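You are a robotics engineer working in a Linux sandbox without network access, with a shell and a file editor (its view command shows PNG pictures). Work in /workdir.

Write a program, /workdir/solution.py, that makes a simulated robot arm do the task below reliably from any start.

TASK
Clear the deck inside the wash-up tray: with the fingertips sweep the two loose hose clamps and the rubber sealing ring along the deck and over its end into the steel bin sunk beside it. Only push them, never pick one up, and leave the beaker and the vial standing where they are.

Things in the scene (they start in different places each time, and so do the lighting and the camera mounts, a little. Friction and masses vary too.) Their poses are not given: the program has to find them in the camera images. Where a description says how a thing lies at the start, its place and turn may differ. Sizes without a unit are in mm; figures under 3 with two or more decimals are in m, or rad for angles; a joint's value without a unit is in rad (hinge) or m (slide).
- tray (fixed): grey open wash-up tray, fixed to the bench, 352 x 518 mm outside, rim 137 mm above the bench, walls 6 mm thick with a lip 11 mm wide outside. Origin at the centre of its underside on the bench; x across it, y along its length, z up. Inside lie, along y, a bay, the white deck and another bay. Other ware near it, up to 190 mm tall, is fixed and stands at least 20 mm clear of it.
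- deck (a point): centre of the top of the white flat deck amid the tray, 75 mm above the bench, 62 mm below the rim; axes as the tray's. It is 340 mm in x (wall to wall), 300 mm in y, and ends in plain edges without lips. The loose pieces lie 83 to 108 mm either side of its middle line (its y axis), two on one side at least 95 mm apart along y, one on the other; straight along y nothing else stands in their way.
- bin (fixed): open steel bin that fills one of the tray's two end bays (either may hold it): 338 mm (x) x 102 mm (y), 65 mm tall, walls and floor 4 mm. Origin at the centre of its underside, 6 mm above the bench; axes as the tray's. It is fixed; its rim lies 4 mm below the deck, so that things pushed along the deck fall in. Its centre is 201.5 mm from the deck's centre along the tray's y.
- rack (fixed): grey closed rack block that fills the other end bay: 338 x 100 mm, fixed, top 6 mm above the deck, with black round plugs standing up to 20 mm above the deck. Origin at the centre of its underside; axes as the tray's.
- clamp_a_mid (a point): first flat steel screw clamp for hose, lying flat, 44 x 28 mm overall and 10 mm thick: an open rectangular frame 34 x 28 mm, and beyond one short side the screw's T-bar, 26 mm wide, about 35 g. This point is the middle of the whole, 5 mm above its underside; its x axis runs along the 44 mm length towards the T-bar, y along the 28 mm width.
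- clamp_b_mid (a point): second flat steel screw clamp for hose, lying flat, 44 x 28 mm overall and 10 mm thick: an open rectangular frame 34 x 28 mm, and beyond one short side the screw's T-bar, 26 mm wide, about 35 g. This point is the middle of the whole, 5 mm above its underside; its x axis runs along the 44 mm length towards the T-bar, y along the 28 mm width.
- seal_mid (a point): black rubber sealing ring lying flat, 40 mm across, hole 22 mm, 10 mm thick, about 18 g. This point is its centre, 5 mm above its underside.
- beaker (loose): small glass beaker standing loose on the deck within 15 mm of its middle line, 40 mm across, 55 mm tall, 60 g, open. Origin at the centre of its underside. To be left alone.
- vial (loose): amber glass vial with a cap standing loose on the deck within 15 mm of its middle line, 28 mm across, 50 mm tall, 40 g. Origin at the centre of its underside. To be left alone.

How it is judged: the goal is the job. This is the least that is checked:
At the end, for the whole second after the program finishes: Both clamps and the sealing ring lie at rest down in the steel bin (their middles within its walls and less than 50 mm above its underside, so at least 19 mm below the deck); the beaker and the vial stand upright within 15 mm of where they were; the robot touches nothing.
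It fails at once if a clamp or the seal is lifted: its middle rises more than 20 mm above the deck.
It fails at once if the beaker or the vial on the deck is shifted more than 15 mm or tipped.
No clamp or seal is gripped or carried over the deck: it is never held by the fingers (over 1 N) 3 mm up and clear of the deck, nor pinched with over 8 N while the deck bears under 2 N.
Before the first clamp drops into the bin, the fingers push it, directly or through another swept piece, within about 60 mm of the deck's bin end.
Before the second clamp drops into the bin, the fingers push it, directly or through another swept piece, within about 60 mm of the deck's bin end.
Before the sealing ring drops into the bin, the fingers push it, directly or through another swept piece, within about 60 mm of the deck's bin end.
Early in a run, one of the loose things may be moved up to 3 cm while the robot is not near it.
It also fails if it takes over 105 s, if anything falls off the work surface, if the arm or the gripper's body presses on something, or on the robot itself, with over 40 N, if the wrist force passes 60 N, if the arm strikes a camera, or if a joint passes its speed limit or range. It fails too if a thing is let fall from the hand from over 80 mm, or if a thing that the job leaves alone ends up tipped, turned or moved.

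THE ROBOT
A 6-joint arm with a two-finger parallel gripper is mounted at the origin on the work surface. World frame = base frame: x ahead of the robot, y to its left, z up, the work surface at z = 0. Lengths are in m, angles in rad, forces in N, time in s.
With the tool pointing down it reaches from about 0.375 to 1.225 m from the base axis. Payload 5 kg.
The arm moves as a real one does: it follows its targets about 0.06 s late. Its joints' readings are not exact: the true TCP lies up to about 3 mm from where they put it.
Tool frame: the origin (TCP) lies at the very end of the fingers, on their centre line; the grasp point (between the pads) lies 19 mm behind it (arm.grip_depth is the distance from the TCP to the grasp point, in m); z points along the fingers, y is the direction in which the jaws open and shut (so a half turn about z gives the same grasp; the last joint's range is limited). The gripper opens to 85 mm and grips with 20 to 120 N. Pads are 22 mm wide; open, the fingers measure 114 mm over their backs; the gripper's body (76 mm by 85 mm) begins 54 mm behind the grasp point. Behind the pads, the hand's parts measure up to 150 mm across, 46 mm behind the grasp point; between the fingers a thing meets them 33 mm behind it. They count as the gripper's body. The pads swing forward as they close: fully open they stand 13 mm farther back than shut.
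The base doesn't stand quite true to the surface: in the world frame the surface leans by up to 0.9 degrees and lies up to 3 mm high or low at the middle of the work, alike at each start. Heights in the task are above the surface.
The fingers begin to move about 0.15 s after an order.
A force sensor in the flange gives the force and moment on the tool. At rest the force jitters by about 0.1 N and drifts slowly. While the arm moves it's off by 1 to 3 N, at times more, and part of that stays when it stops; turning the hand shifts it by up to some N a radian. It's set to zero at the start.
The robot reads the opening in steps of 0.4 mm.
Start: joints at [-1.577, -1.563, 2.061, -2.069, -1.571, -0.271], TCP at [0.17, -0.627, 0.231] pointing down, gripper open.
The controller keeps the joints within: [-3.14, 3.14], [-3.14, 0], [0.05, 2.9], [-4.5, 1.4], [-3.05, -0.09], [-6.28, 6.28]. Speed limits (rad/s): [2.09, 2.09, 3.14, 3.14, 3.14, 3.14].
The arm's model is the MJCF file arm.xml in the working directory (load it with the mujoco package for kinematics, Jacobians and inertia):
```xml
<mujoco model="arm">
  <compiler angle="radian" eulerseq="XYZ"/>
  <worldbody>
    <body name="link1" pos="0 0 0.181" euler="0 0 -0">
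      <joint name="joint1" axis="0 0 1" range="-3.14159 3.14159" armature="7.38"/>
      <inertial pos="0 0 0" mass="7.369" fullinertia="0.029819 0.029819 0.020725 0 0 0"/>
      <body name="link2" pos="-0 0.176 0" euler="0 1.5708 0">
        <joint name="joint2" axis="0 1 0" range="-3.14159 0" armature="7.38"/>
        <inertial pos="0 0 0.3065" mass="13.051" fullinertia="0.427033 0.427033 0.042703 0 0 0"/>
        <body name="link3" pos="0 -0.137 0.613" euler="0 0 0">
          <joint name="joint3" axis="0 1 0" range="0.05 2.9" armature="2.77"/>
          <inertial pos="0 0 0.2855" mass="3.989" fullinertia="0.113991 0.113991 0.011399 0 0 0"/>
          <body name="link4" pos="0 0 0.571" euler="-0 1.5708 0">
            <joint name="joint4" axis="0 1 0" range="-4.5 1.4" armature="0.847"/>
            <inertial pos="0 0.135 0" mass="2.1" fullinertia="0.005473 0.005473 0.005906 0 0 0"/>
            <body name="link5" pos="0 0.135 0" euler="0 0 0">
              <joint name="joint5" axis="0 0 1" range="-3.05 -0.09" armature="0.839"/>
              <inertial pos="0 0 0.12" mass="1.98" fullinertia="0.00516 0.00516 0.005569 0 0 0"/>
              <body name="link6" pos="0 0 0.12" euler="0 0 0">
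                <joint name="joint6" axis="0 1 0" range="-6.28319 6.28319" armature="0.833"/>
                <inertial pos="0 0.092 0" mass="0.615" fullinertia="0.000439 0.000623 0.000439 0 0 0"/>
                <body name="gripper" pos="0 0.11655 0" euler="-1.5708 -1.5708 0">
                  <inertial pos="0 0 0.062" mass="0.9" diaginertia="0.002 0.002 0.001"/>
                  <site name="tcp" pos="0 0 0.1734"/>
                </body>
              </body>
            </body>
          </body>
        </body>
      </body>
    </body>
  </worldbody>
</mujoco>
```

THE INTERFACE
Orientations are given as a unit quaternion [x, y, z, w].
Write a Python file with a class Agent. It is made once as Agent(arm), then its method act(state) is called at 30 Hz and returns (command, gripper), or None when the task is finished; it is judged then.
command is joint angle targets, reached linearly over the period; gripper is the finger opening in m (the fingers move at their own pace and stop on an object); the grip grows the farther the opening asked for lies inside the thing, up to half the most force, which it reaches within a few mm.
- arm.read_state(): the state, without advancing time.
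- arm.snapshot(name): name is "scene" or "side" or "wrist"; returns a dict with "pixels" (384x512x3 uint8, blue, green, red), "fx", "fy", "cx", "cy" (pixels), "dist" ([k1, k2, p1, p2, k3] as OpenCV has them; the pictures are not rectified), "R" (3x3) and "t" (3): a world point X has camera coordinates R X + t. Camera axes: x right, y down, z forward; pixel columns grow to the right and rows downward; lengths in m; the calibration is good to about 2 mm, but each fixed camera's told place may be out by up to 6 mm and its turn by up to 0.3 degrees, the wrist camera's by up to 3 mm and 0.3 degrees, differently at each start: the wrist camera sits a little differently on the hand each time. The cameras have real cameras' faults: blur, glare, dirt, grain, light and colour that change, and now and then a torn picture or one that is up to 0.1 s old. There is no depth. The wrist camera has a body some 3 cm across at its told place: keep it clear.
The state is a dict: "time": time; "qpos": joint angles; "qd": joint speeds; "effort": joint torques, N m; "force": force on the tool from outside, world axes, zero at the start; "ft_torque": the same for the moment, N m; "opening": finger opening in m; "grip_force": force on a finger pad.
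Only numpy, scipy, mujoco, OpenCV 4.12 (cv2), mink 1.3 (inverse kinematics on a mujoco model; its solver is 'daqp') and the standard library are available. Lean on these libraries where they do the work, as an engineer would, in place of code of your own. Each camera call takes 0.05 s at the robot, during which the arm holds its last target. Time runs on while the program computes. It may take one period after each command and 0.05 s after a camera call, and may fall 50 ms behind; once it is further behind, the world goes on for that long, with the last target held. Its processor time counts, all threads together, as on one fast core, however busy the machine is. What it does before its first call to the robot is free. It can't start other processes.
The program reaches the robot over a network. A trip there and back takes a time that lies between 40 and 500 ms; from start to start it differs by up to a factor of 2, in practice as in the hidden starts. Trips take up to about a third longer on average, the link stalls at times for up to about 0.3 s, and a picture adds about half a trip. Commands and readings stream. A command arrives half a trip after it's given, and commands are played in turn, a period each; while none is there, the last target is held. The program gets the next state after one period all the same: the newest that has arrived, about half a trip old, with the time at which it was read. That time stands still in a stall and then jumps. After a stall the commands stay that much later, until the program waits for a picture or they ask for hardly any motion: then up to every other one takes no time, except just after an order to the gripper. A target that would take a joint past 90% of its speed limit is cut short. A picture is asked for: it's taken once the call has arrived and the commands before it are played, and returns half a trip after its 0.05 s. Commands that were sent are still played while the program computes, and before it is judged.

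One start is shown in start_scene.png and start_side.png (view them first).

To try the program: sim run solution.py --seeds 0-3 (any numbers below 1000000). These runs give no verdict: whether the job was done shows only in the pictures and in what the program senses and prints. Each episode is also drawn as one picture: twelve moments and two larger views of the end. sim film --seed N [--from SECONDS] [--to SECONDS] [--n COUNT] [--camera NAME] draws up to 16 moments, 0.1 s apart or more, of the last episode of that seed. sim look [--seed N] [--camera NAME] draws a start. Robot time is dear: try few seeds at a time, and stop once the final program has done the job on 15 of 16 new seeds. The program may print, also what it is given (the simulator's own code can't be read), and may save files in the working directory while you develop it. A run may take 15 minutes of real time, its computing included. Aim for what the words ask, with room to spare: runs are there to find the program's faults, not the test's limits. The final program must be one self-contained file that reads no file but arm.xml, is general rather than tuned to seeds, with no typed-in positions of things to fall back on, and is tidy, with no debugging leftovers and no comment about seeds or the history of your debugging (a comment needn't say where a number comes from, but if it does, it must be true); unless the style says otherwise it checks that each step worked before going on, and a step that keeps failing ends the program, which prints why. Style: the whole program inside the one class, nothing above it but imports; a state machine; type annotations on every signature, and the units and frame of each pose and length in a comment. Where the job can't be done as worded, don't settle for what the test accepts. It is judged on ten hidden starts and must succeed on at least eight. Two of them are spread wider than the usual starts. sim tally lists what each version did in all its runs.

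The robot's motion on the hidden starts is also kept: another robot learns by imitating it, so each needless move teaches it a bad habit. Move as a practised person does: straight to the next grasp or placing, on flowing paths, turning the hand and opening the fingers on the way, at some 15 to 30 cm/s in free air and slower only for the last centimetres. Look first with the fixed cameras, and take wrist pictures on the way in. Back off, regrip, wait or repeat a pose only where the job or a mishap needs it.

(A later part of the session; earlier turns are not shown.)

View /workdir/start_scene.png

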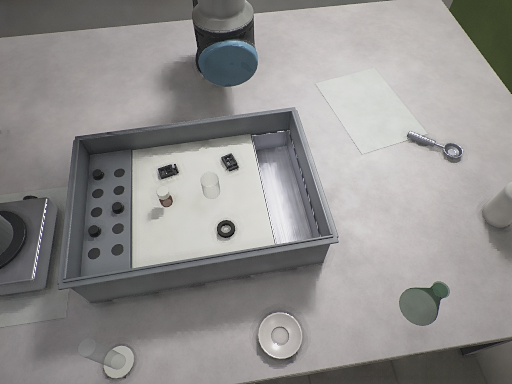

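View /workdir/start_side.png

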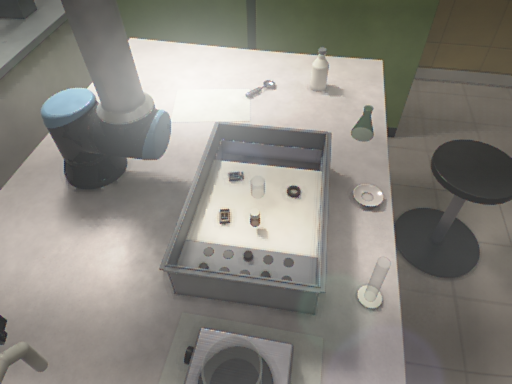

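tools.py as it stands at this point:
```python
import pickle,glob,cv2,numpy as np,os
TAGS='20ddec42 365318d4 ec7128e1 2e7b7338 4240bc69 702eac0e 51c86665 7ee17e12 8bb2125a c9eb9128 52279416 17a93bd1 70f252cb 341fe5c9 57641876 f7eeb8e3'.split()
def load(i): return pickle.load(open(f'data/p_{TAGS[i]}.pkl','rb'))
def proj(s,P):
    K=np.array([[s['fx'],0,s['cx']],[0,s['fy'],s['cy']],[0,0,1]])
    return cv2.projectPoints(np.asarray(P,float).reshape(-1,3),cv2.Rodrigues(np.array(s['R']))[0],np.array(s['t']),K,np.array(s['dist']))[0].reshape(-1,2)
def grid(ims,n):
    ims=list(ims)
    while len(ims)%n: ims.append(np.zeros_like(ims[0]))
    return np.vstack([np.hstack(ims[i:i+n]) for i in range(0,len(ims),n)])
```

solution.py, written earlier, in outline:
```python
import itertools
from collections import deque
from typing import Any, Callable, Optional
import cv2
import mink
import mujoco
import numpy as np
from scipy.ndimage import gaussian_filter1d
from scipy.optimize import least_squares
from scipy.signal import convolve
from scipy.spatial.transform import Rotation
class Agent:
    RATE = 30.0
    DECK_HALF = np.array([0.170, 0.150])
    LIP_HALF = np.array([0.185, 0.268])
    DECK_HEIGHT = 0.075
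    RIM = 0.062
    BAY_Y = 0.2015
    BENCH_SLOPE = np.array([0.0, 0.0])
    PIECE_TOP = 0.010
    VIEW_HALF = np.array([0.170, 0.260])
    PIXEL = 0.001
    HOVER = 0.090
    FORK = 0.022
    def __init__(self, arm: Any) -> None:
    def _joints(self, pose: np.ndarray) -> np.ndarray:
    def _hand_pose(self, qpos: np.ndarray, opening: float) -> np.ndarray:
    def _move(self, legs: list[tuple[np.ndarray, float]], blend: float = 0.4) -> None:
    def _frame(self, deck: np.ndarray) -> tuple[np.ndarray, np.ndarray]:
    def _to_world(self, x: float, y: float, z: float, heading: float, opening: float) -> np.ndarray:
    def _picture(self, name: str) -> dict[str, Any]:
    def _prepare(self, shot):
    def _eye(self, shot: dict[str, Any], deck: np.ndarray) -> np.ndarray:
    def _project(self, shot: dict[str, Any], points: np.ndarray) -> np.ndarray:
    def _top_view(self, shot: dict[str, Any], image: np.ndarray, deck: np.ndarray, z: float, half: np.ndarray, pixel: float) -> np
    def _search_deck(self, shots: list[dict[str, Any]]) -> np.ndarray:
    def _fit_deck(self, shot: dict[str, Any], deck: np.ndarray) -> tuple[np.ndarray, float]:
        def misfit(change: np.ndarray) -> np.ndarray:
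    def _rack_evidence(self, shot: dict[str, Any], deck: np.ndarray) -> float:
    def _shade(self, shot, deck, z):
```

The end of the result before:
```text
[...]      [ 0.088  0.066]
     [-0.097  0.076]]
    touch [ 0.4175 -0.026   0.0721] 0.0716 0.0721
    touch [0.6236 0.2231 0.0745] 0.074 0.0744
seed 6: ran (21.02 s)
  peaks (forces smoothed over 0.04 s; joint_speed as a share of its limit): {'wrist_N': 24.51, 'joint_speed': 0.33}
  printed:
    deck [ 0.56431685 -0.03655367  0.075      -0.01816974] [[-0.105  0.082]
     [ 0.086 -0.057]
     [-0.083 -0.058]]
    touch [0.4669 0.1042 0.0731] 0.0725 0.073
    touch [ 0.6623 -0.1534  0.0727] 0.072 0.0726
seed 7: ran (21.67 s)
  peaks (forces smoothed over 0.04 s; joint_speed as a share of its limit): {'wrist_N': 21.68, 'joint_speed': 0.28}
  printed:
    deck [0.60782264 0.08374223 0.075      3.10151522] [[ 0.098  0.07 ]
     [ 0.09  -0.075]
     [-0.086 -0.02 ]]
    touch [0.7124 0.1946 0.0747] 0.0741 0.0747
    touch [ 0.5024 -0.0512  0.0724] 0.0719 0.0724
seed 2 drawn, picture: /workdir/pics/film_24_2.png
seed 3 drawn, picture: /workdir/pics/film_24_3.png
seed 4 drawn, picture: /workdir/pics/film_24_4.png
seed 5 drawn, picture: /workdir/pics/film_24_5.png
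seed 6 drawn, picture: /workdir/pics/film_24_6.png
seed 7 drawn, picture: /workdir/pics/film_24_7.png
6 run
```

```bash
cd /workdir; cat > t3.py <<'E'
from tools import *
from solution import Agent
np.set_printoptions(linewidth=200,suppress=True,precision=4)
T=np.array([[.6605,.0112,.0734],[.6128,.2285,.0744],[.6298,-.0249,.0731],[.4302,-.0383,.0721],[.6994,.0932,.0741],[.4859,-.1496,.0719],[.6915,.0173,.0736],[.4946,-.2392,.0717],[.6492,.2246,.0746],[.4353,-.0178,.0723],[.4175,-.026,.0721],[.6236,.2231,.0745],[.4669,.1042,.0731],[.6623,-.1534,.0727],[.7124,.1946,.0747],[.5024,-.0512,.0724]])
A=np.c_[T[:,:2],np.ones(len(T))];c=np.linalg.lstsq(A,T[:,2]-.075)[0];print(c*1e3,(A@c+.075-T[:,2])*1e3)
a=Agent(None);a.BENCH_SLOPE=c[:2];o=[]
for f in sorted(glob.glob('data/e_*.pkl')):
    log,shots,deck=pickle.load(open(f,'rb')); deck[2]=.075+c@[*deck[:2],1]
    for pose,w,sc in shots:
        w=a._prepare(w);k,q=a._fit_deck(w,deck);sc=a._prepare(sc);k2,q2=a._fit_deck(sc,deck)
        fm=lambda s,k:' | '.join('%4.0f %4.0f c%.2f d%.2f a%4.0f'%(*p['centre']*1e3,p['cover'],p['dark'],p['area']) for p in sorted(a._find_pieces(s,k),key=lambda p:p['centre']@[1,.3]) if p['cover']>.3 and p['area']>750)
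        print(f,k-deck,round(q,2),fm(w,k));print('        scene',k2-deck,round(q2,2),fm(sc,k2))
        o+=[w['pixels'],sc['pixels']]
cv2.imwrite('z.png',grid(o,4))
E
python t3.py
```

View /workdir/z.png

```text
[ 4.6702  5.0327 -4.6338] [ 0.1073 -0.0219  0.0822  0.0826  0.0016 -0.0174  0.0827 -0.2277 -0.0715  0.0096  0.0852 -0.0986 -0.0288 -0.0127 -0.0274  0.0549]
data/e_5202.pkl [ 0.0072  0.0034  0.     -0.0137] 1.0  -93  -57 c0.83 d0.14 a1290
        scene [-0.0001  0.0003  0.     -0.0015] 0.79  -87  -55 c0.91 d0.12 a1390 |  -99   77 c0.82 d0.14 a1402 |   88   66 c0.90 d0.19 a1514
data/e_5202.pkl [-0.0053  0.0049  0.     -0.0087] 0.59  -94  -38 c1.00 d0.03 a2417 |  -83   -9 c0.91 d0.05 a2498 |  -58  -38 c1.00 d0.03 a2300 |  -34  -12 c0.52 d0.03 a2406 |  -41   18 c0.86 d0.05 a2298 |   30  -46 c0.37 d0.18 a1570 |   32  -23 c0.71 d0.16 a2572 |   49    4 c0.32 d0.15 a2431 |   66  -36 c1.00 d0.07 a2326 |   48   42 c0.66 d0.03 a1385 |   85  -15 c0.57 d0.13 a1915 |   96  -42 c0.48 d0.13 a1928 |   59   85 c0.38 d0.14 a 908 |   67   67 c0.91 d0.03 a2670 |  127  -42 c0.37 d0.09 a 996 |  111   28 c0.35 d0.43 a2514 |  104   66 c0.55 d0.25 a2510 |  143    3 c0.43 d0.04 a1536 |  143   32 c0.86 d0.04 a1651 |  154   -1 c0.61 d0.14 a 816
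        scene [-0.0005  0.0002  0.     -0.0029] 0.76  -86  -56 c0.91 d0.12 a1406 |  -99   76 c0.82 d0.13 a1411 |   88   66 c0.89 d0.19 a1454
data/e_5428.pkl [ 0.0019 -0.0056  0.     -0.0051] 1.0 -110  -32 c0.85 d0.26 a1373 |   78  -60 c0.91 d0.10 a1418
        scene [ 0.0003 -0.      0.     -0.0003] 0.66 -107  -29 c0.87 d0.29 a1564 |   88  -58 c0.88 d0.21 a1422 |   88   51 c0.67 d0.29 a1356
data/e_5428.pkl [-0.0095 -0.0047  0.     -0.0076] 0.79 -107  -37 c1.00 d0.03 a2402 |  -96   -9 c0.92 d0.04 a2383 |  -68  -37 c0.99 d0.03 a2438 |  -57   14 c0.84 d0.04 a2320 |  -32  -41 c0.56 d0.15 a2164 |  -33   -1 c0.42 d0.30 a2466 |  -29   31 c0.62 d0.15 a2217 |   26   31 c0.59 d0.07 a2256 |   47  -37 c1.00 d0.08 a2492 |   64  -45 c0.35 d0.19 a 784 |   48   58 c0.95 d0.03 a2736 |   42   79 c0.44 d0.17 a1055 |   77  -19 c0.56 d0.17 a2386 |  107  -35 c0.36 d0.13 a1317 |   85   50 c0.54 d0.25 a2192 |  101   10 c0.37 d0.14 a2664 |  122   42 c0.65 d0.04 a2035 |  134   11 c0.95 d0.04 a2517 |  156  -23 c0.71 d0.13 a 952
        scene [ 0.0003  0.0002  0.     -0.0038] 0.62 -105  -29 c0.78 d0.31 a1430 |   89  -57 c0.92 d0.14 a1400 |   90   51 c0.70 d0.25 a1358
data/e_5643.pkl [ 0.0014 -0.0015  0.     -0.0031] 0.61 -150  -42 c0.58 d0.21 a 822 | -157   37 c0.72 d0.22 a 876 | -129  -35 c0.89 d0.19 a1990 | -151   67 c0.43 d0.27 a1320 | -108  -11 c0.46 d0.24 a1668 | -129   80 c0.69 d0.23 a2390 |  -99   77 c0.42 d0.28 a2097 |  -56    5 c0.77 d0.12 a2056 |  -53   35 c0.65 d0.12 a1710 |  -27  -27 c0.86 d0.21 a2260 |   26  -35 c0.93 d0.11 a2029 |   62  -42 c0.44 d0.15 a1378
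        scene [-0.0018 -0.0011  0.      0.0024] 0.86  -83  -57 c0.69 d0.27 a1391 | -105   84 c0.80 d0.18 a1352 |   87  -56 c0.71 d0.28 a1280
data/e_5643.pkl [-0.0059 -0.0003  0.     -0.0027] 0.96   93  -55 c0.80 d0.28 a1386
        scene [-0.0013 -0.0018  0.      0.0069] 0.76 -153 -127 c0.30 d0.50 a 798 | -141 -135 c0.54 d0.38 a 910 |  -89 -126 c0.70 d0.46 a2098 |  -83  -57 c0.76 d0.22 a1413 |  -54 -127 c0.93 d0.14 a1930 | -105   86 c0.83 d0.20 a1394 |   44 -131 c0.73 d0.11 a1328 |   87  -55 c0.74 d0.24 a1333
data/e_5928.pkl [-0.0061 -0.0027  0.     -0.0055] 0.97  -30   -3 c0.45 d0.57 a2546 |   23   -2 c0.36 d0.57 a1926 |   88  -77 c0.92 d0.12 a1352
        scene [-0.0017  0.0005  0.      0.0008] 0.79  -58 -133 c0.64 d0.25 a 940 |  -57 -129 c0.38 d0.26 a1104 | -106   37 c0.81 d0.27 a1356 |  -30 -131 c0.78 d0.21 a1593 |   29 -121 c0.89 d0.20 a2078 |   65 -124 c0.51 d0.52 a2262 |  105 -132 c0.68 d0.18 a1108 |   93  -79 c0.63 d0.32 a1476 |  120  -93 c0.46 d0.26 a1930 |  130 -121 c1.00 d0.14 a2554 |   94   62 c0.80 d0.20 a1342 |  151 -122 c0.74 d0.15 a1228
data/e_5928.pkl [-0.0012 -0.0025  0.     -0.0073] 0.72 -101  -35 c0.99 d0.03 a2304 |  -90   -4 c0.92 d0.03 a2604 |  -89   27 c0.50 d0.09 a2054 |  -62  -37 c0.89 d0.02 a2352 |  -64   11 c0.80 d0.04 a1947 |  -30  -46 c0.32 d0.36 a1396 |  -31  -21 c0.43 d0.32 a2706 |   34  -37 c0.83 d0.03 a2322 |   28   16 c0.56 d0.08 a1779 |   37   50 c0.90 d0.03 a2179 |   69  -37 c0.93 d0.03 a2079 |   56   74 c0.62 d0.03 a1850 |   91  -13 c0.57 d0.11 a2002 |  102  -37 c0.45 d0.19 a1946 |  109   25 c0.53 d0.10 a2690 |  101   59 c0.66 d0.15 a2237 |  137   -8 c0.63 d0.03 a2008 |  130   54 c0.35 d0.04 a2057 |  142   24 c0.99 d0.02 a2369 |  156  -20 c0.48 d0.14 a 769
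        scene [-0.0016 -0.0003  0.      0.0004] 0.97 -107   36 c0.76 d0.35 a1354 |   91  -77 c0.78 d0.31 a1312 |   94   61 c0.85 d0.23 a1390
data/e_5932.pkl [-0.0002 -0.0048  0.     -0.0109] 1.0  -97  -69 c0.69 d0.40 a1413 |   90  -66 c0.91 d0.21 a1574
        scene [-0.0012  0.0002  0.     -0.0032] 0.8  -96  -69 c0.77 d0.31 a1282 |  -31 -137 c0.66 d0.20 a 800 |   31 -135 c0.67 d0.19 a 908 |   65 -136 c0.48 d0.28 a 898 |   92  -64 c0.85 d0.27 a1388 |  119 -136 c0.57 d0.37 a 830 |   92   74 c0.86 d0.27 a1469
data/e_5932.pkl [ 0.0039 -0.0044  0.     -0.0175] 0.76  -94  -37 c1.00 d0.20 a2378 | -100  -17 c0.31 d0.28 a 974 |  -71  -49 c0.39 d0.20 a1224 |  -75  -12 c0.91 d0.27 a2457 |  -43  -40 c0.88 d0.20 a2114 |  -56    9 c0.66 d0.33 a1279 |   41  -39 c0.79 d0.19 a1989 |   35   14 c0.35 d0.47 a1758 |   47   45 c0.66 d0.21 a1793 |   75  -38 c0.90 d0.17 a1914 |   88  -14 c0.39 d0.19 a 932 |   67   73 c0.77 d0.20 a2210 |   89   82 c0.52 d0.26 a1301 |  148   -7 c0.51 d0.30 a1819 |  146   24 c0.88 d0.16 a1820
        scene [-0.0012 -0.0001  0.     -0.0027] 1.0  -96  -67 c0.82 d0.30 a1462 |   92  -63 c0.86 d0.23 a1466 |   92   74 c0.87 d0.24 a1500
data/e_6078.pkl [ 0.0005 -0.0041  0.     -0.0011] 0.86  -87  -20 c0.77 d0.24 a1313 |   88  -75 c0.97 d0.09 a1486
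        scene [-0.0018  0.0002  0.     -0.0006] 0.74  -88  -20 c0.76 d0.28 a1302 |   89  -75 c0.96 d0.17 a1406 |   97   70 c0.85 d0.22 a1398
data/e_6078.pkl [ 0.006  -0.0068  0.     -0.0243] 0.76  -91  -39 c1.00 d0.05 a2374 |  -87  -14 c0.87 d0.11 a1760 |  -47  -41 c0.94 d0.11 a2311 |  -60    8 c0.46 d0.33 a1400 |   37  -37 c0.59 d0.12 a2362 |   27   -3 c0.38 d0.46 a2305 |   44   32 c0.66 d0.17 a1500 |   71  -39 c0.94 d0.10 a2068 |   53   65 c0.78 d0.14 a1612 |   92  -13 c0.37 d0.19 a1918 |   94   69 c0.47 d0.27 a 774 |  138  -16 c0.35 d0.12 a1500 |  142   14 c0.98 d0.07 a2218 |  139   35 c0.49 d0.11 a1084 |  153   -2 c0.52 d0.15 a 904
        scene [-0.0019  0.0002  0.     -0.0008] 0.74  -88  -20 c0.77 d0.27 a1288 |   89  -75 c0.83 d0.20 a1372 |   97   70 c0.85 d0.22 a1400
```

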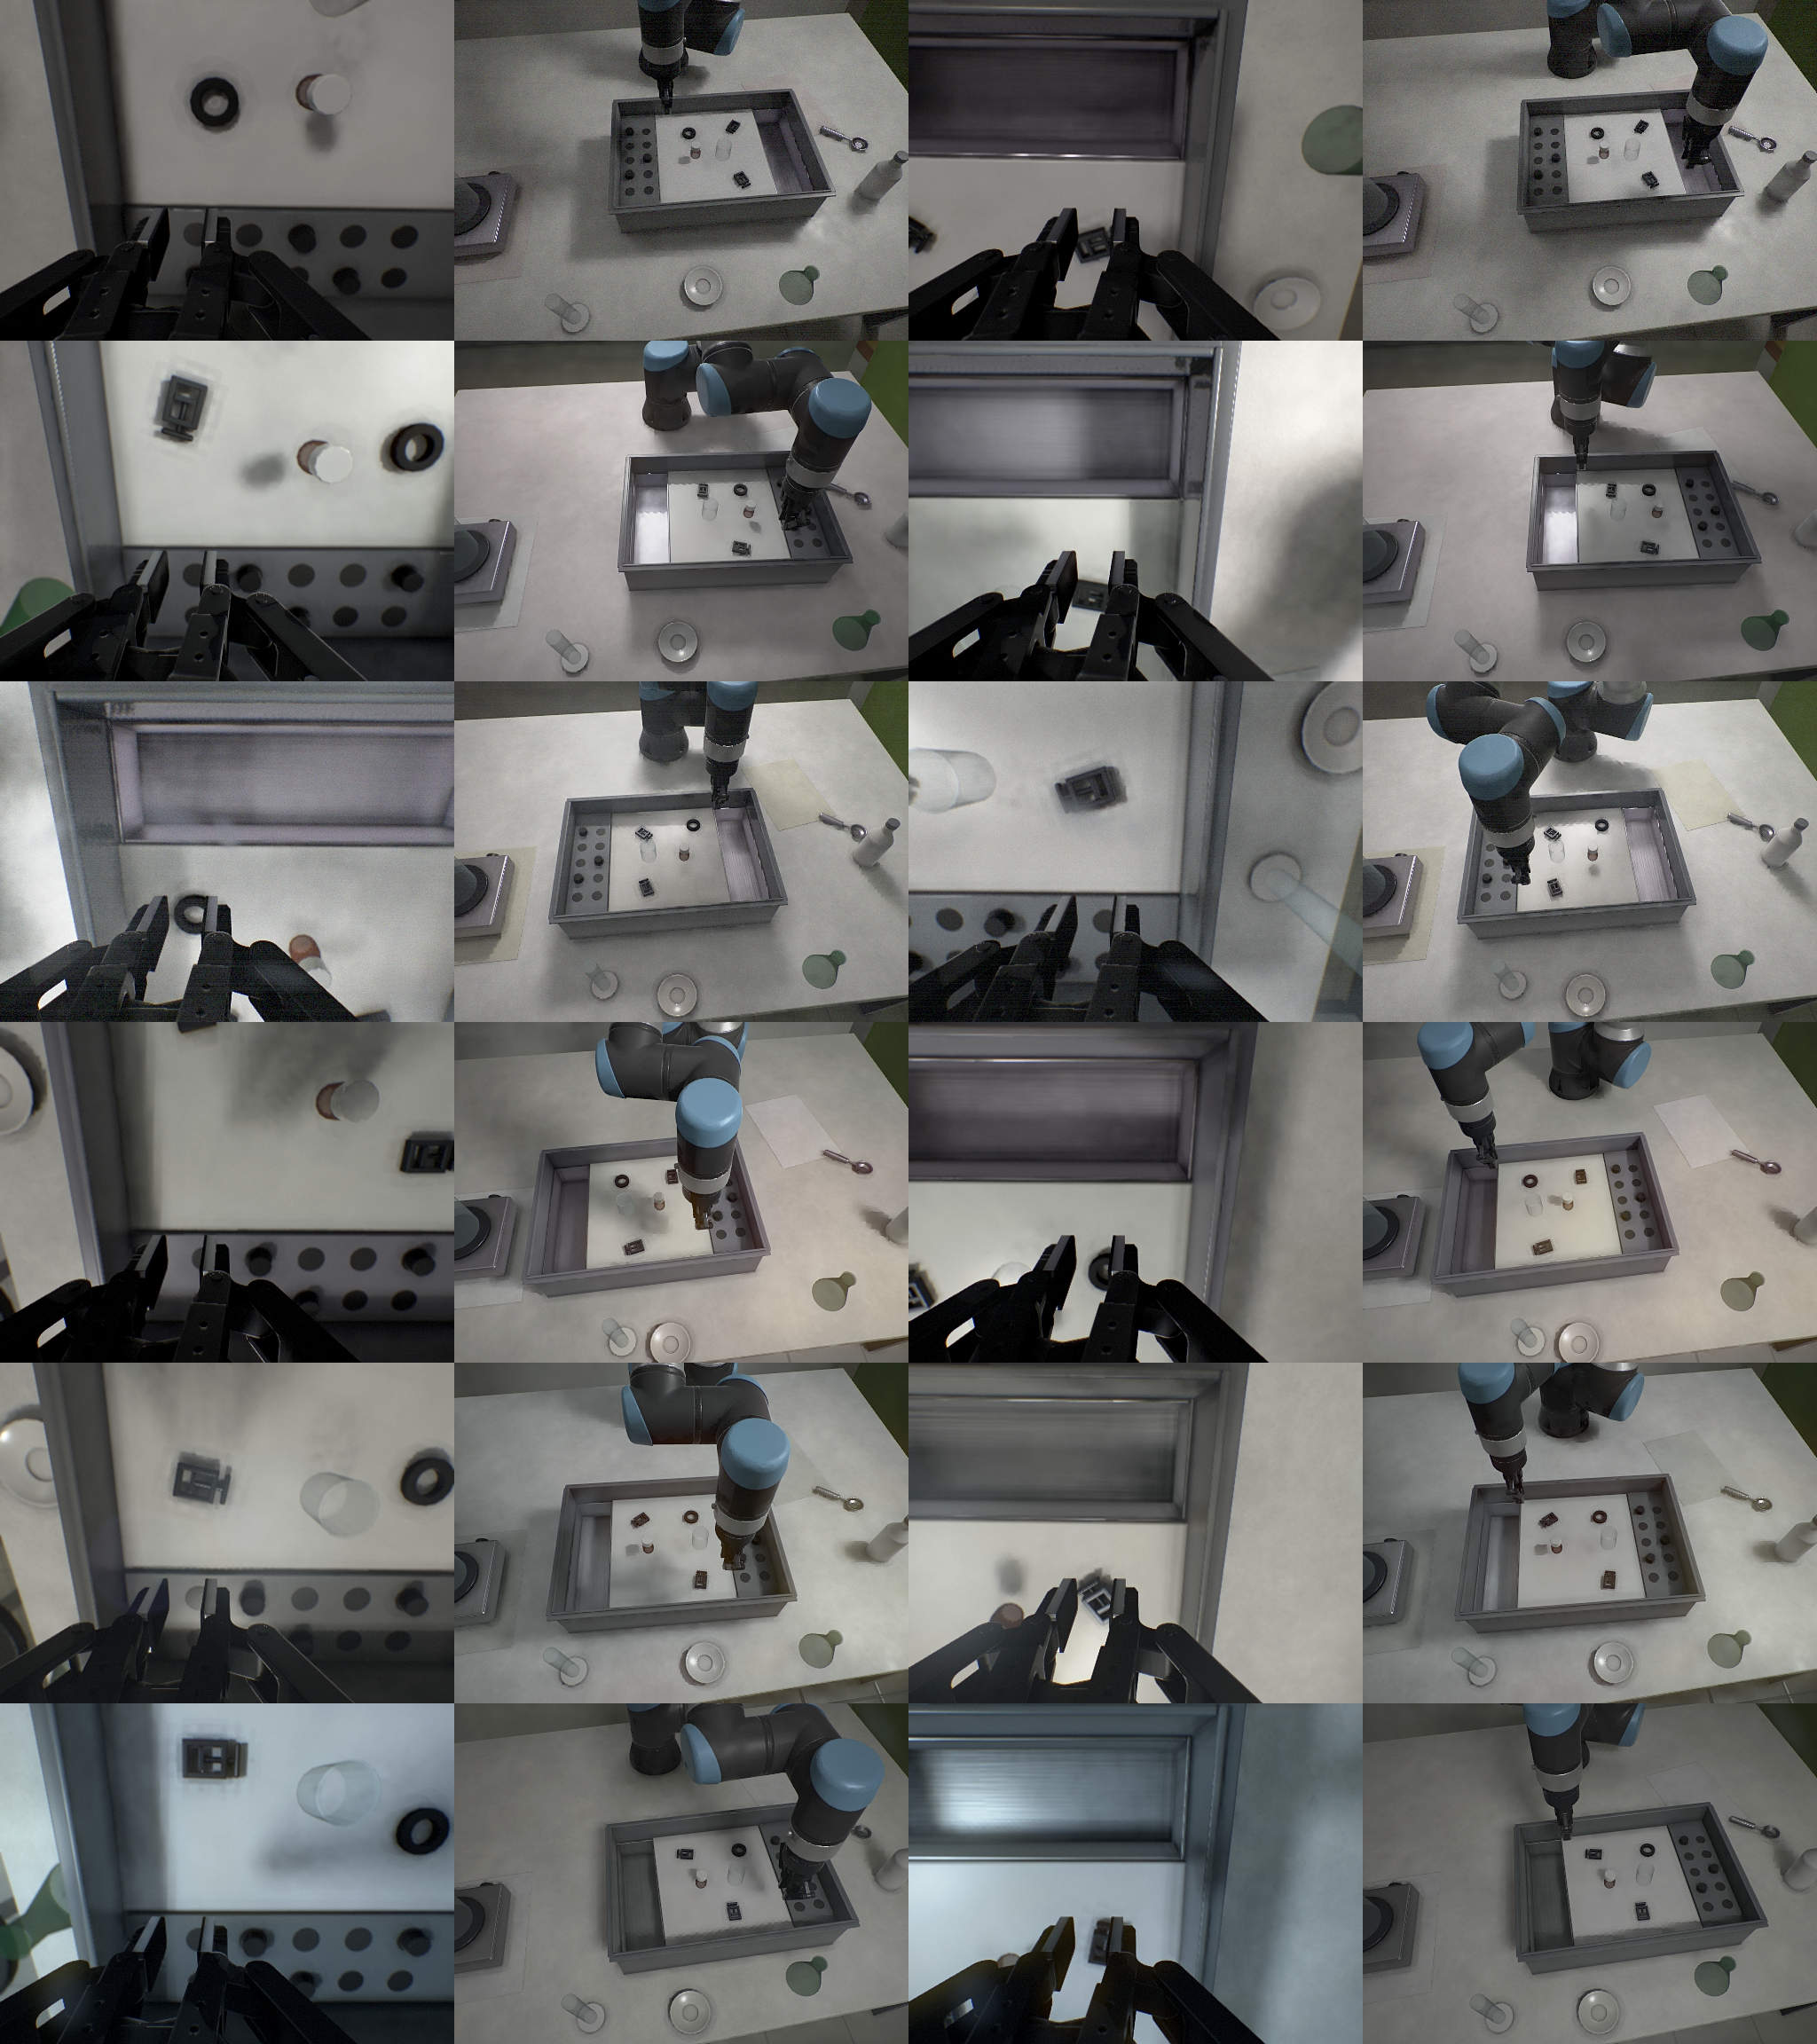

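```bash
cd /workdir; cat > t4.py <<'E'
from tools import *
from solution import Agent
a=Agent(None);c=np.array([.0047,.005,-.0046]);a.BENCH_SLOPE=c[:2];o=[]
for f in sorted(glob.glob('data/e_*.pkl')):
    log,shots,deck=pickle.load(open(f,'rb')); deck[2]=.075+c@[*deck[:2],1]
    for pose,w,sc in shots:
        w=a._prepare(w);k,q=a._fit_deck(w,deck)
        v=a._top_view(w,w['pixels'],k,0,np.array([.22,.2]),.001)
        for y in range(50,351,6): v[y,50]=v[y,390]=(0,0,255)
        for x in range(50,391,6): v[50,x]=v[350,x]=(0,0,255)
        o.append(v)
cv2.imwrite('z.png',grid(o,4))
E
python t4.py
```

View /workdir/z.png

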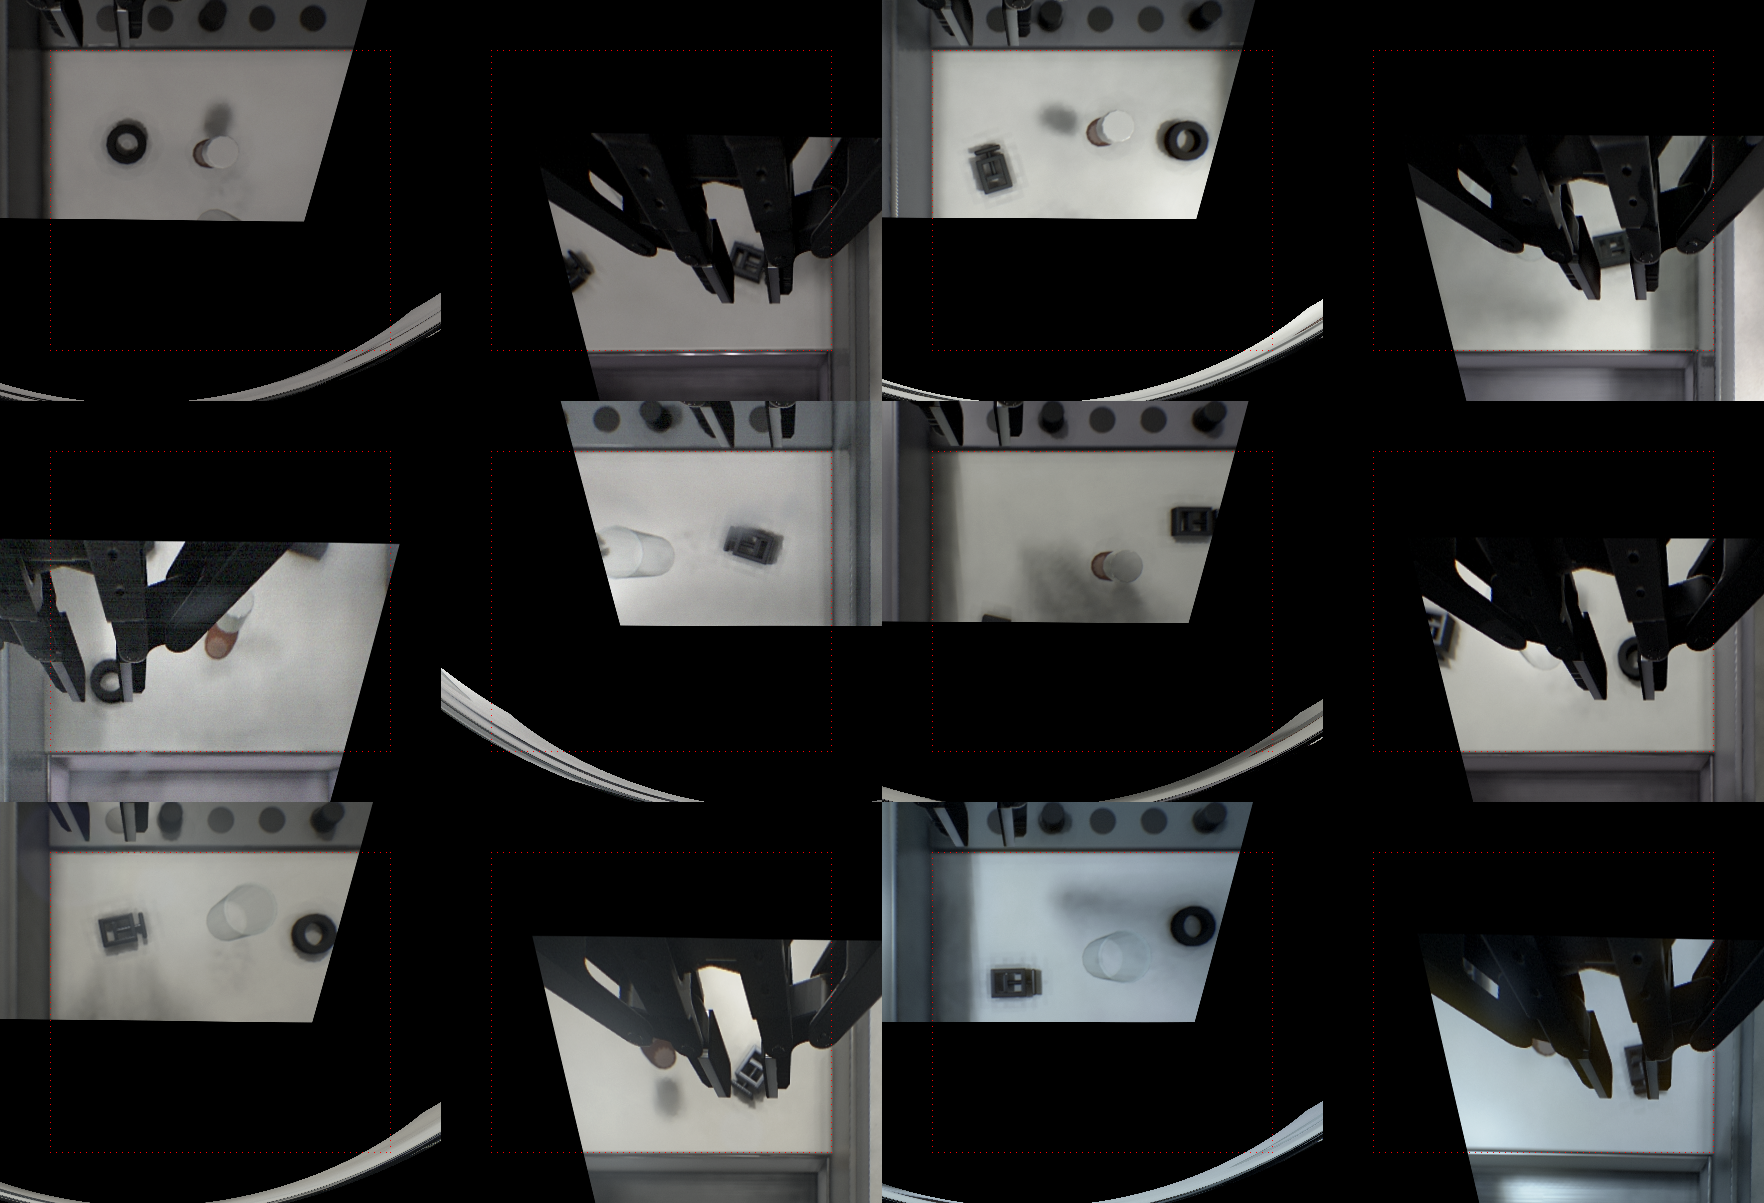

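```bash
cd /workdir; cat > t5.py <<'E'
from tools import *
from solution import Agent
a=Agent(None);c=np.array([.0047,.005,-.0046]);a.BENCH_SLOPE=c[:2];o=[]
for f,j in [('5202',0),('5643',1),('5428',0)]:
    log,shots,deck=pickle.load(open(f'data/e_{f}.pkl','rb')); deck[2]=.075+c@[*deck[:2],1]
    pose,w,sc=shots[j]
    for s in (w,sc):
        s=a._prepare(s);k,q=a._fit_deck(s,deck); 
        v=a._top_view(s,s['pixels'],deck,0,np.array([.22,.2]),.0005)[:500]
        v=cv2.convertScaleAbs(v,alpha=220/np.percentile(v,97))
        for y in range(100,500,6): v[y,100]=v[y,780]=(0,0,255)
        for x in range(100,781,6): v[100,x]=(0,0,255)
        o.append(v)
    L=[l for l in log if np.allclose(l[1],pose)]
    print([(round(l[0],2),np.round((l[2]-l[1])[:4]*1e3,1)) for l in L][:6])
cv2.imwrite('z.png',grid(o,2))
E
python t5.py
```

View /workdir/z.png

```text
[(4.08, array([ 0.1, -1.2, 54.6, -4.5])), (4.11, array([ 0.2, -0.3, 48.4, -1.2])), (4.14, array([ 0.2,  0. , 41.9,  0.1])), (4.17, array([ 0.1,  0.1, 35.2,  0.4]))]
[(12.5, array([-45.4,  60. ,   0. ,   0. ])), (12.53, array([-42. ,  55.3,   0.2,  -0.3])), (12.57, array([-40.5,  53.5,   0.2,  -0.6])), (12.6, array([-38.8,  51.1,  -0.1,  -0.3])), (19.25, array([ -0.1,   0. , -50.5,  -0. ]))]
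[(4.7, array([-0. , -0.9, 54.2,  1. ])), (4.71, array([-0. , -0.7, 52.6,  0.9])), (4.72, array([ 0. , -0.5, 51.1,  0.8])), (4.75, array([ 0.2,  0. , 44.7,  0.5]))]
```

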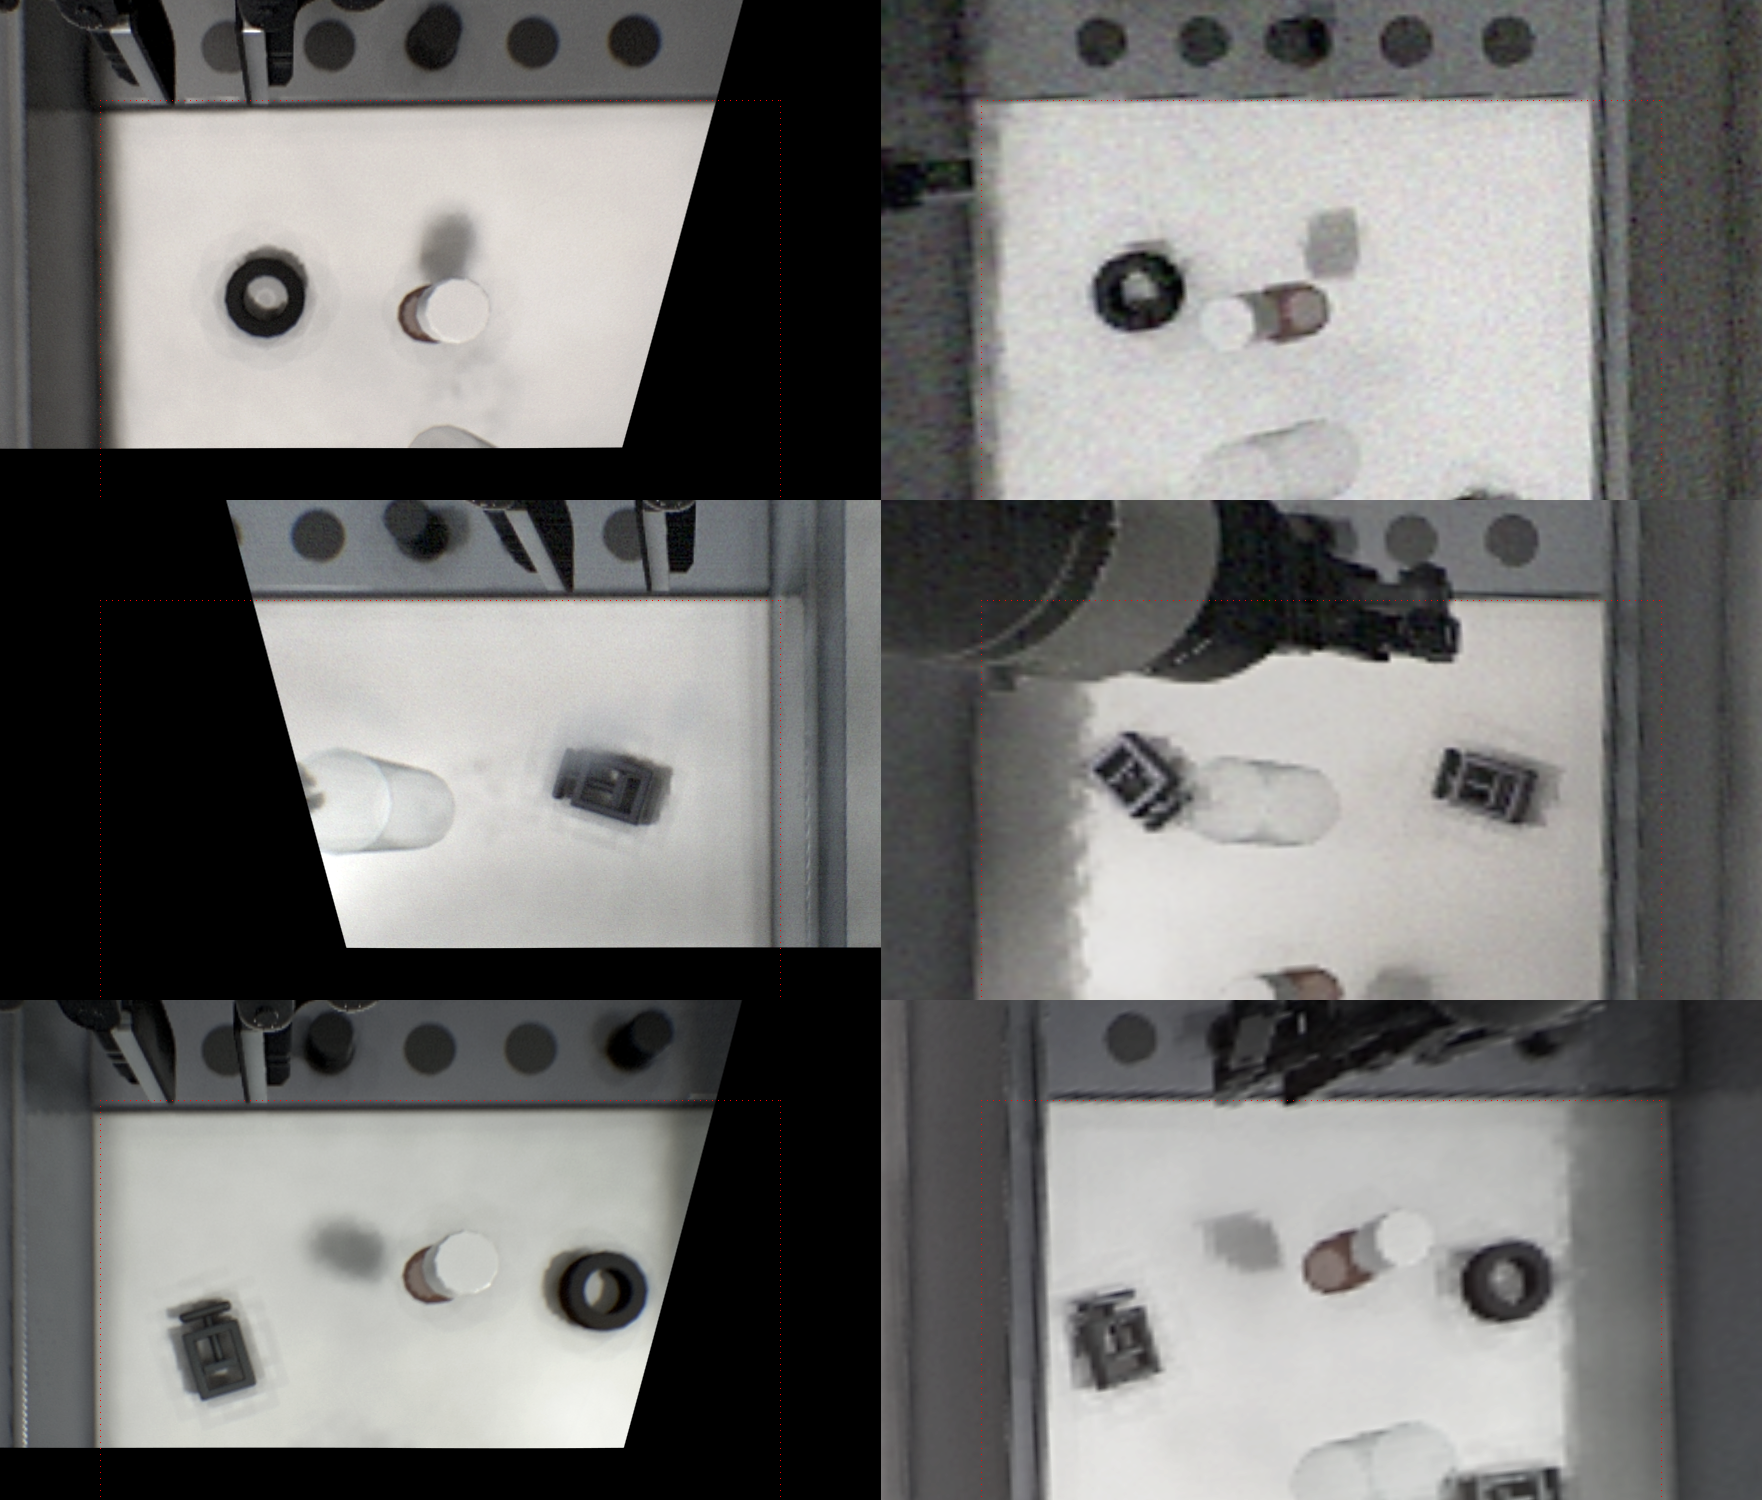

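```bash
cd /workdir; python - <<'E'
from tools import *
o=[]
for i in range(16):
    d=load(i); o.append(cv2.resize(cv2.convertScaleAbs(d['side']['pixels'][304:,:100],alpha=200/np.percentile(d['side']['pixels'][304:,:100],95)),None,fx=4,fy=4,interpolation=cv2.INTER_CUBIC))
    o.append(cv2.resize(cv2.convertScaleAbs(d['wrist']['pixels'][:160,:200],alpha=200/np.percentile(d['wrist']['pixels'][:160,:200],95)),None,fx=2,fy=2))
cv2.imwrite('z.png',grid(o[:24],4))
E
```

View /workdir/z.png

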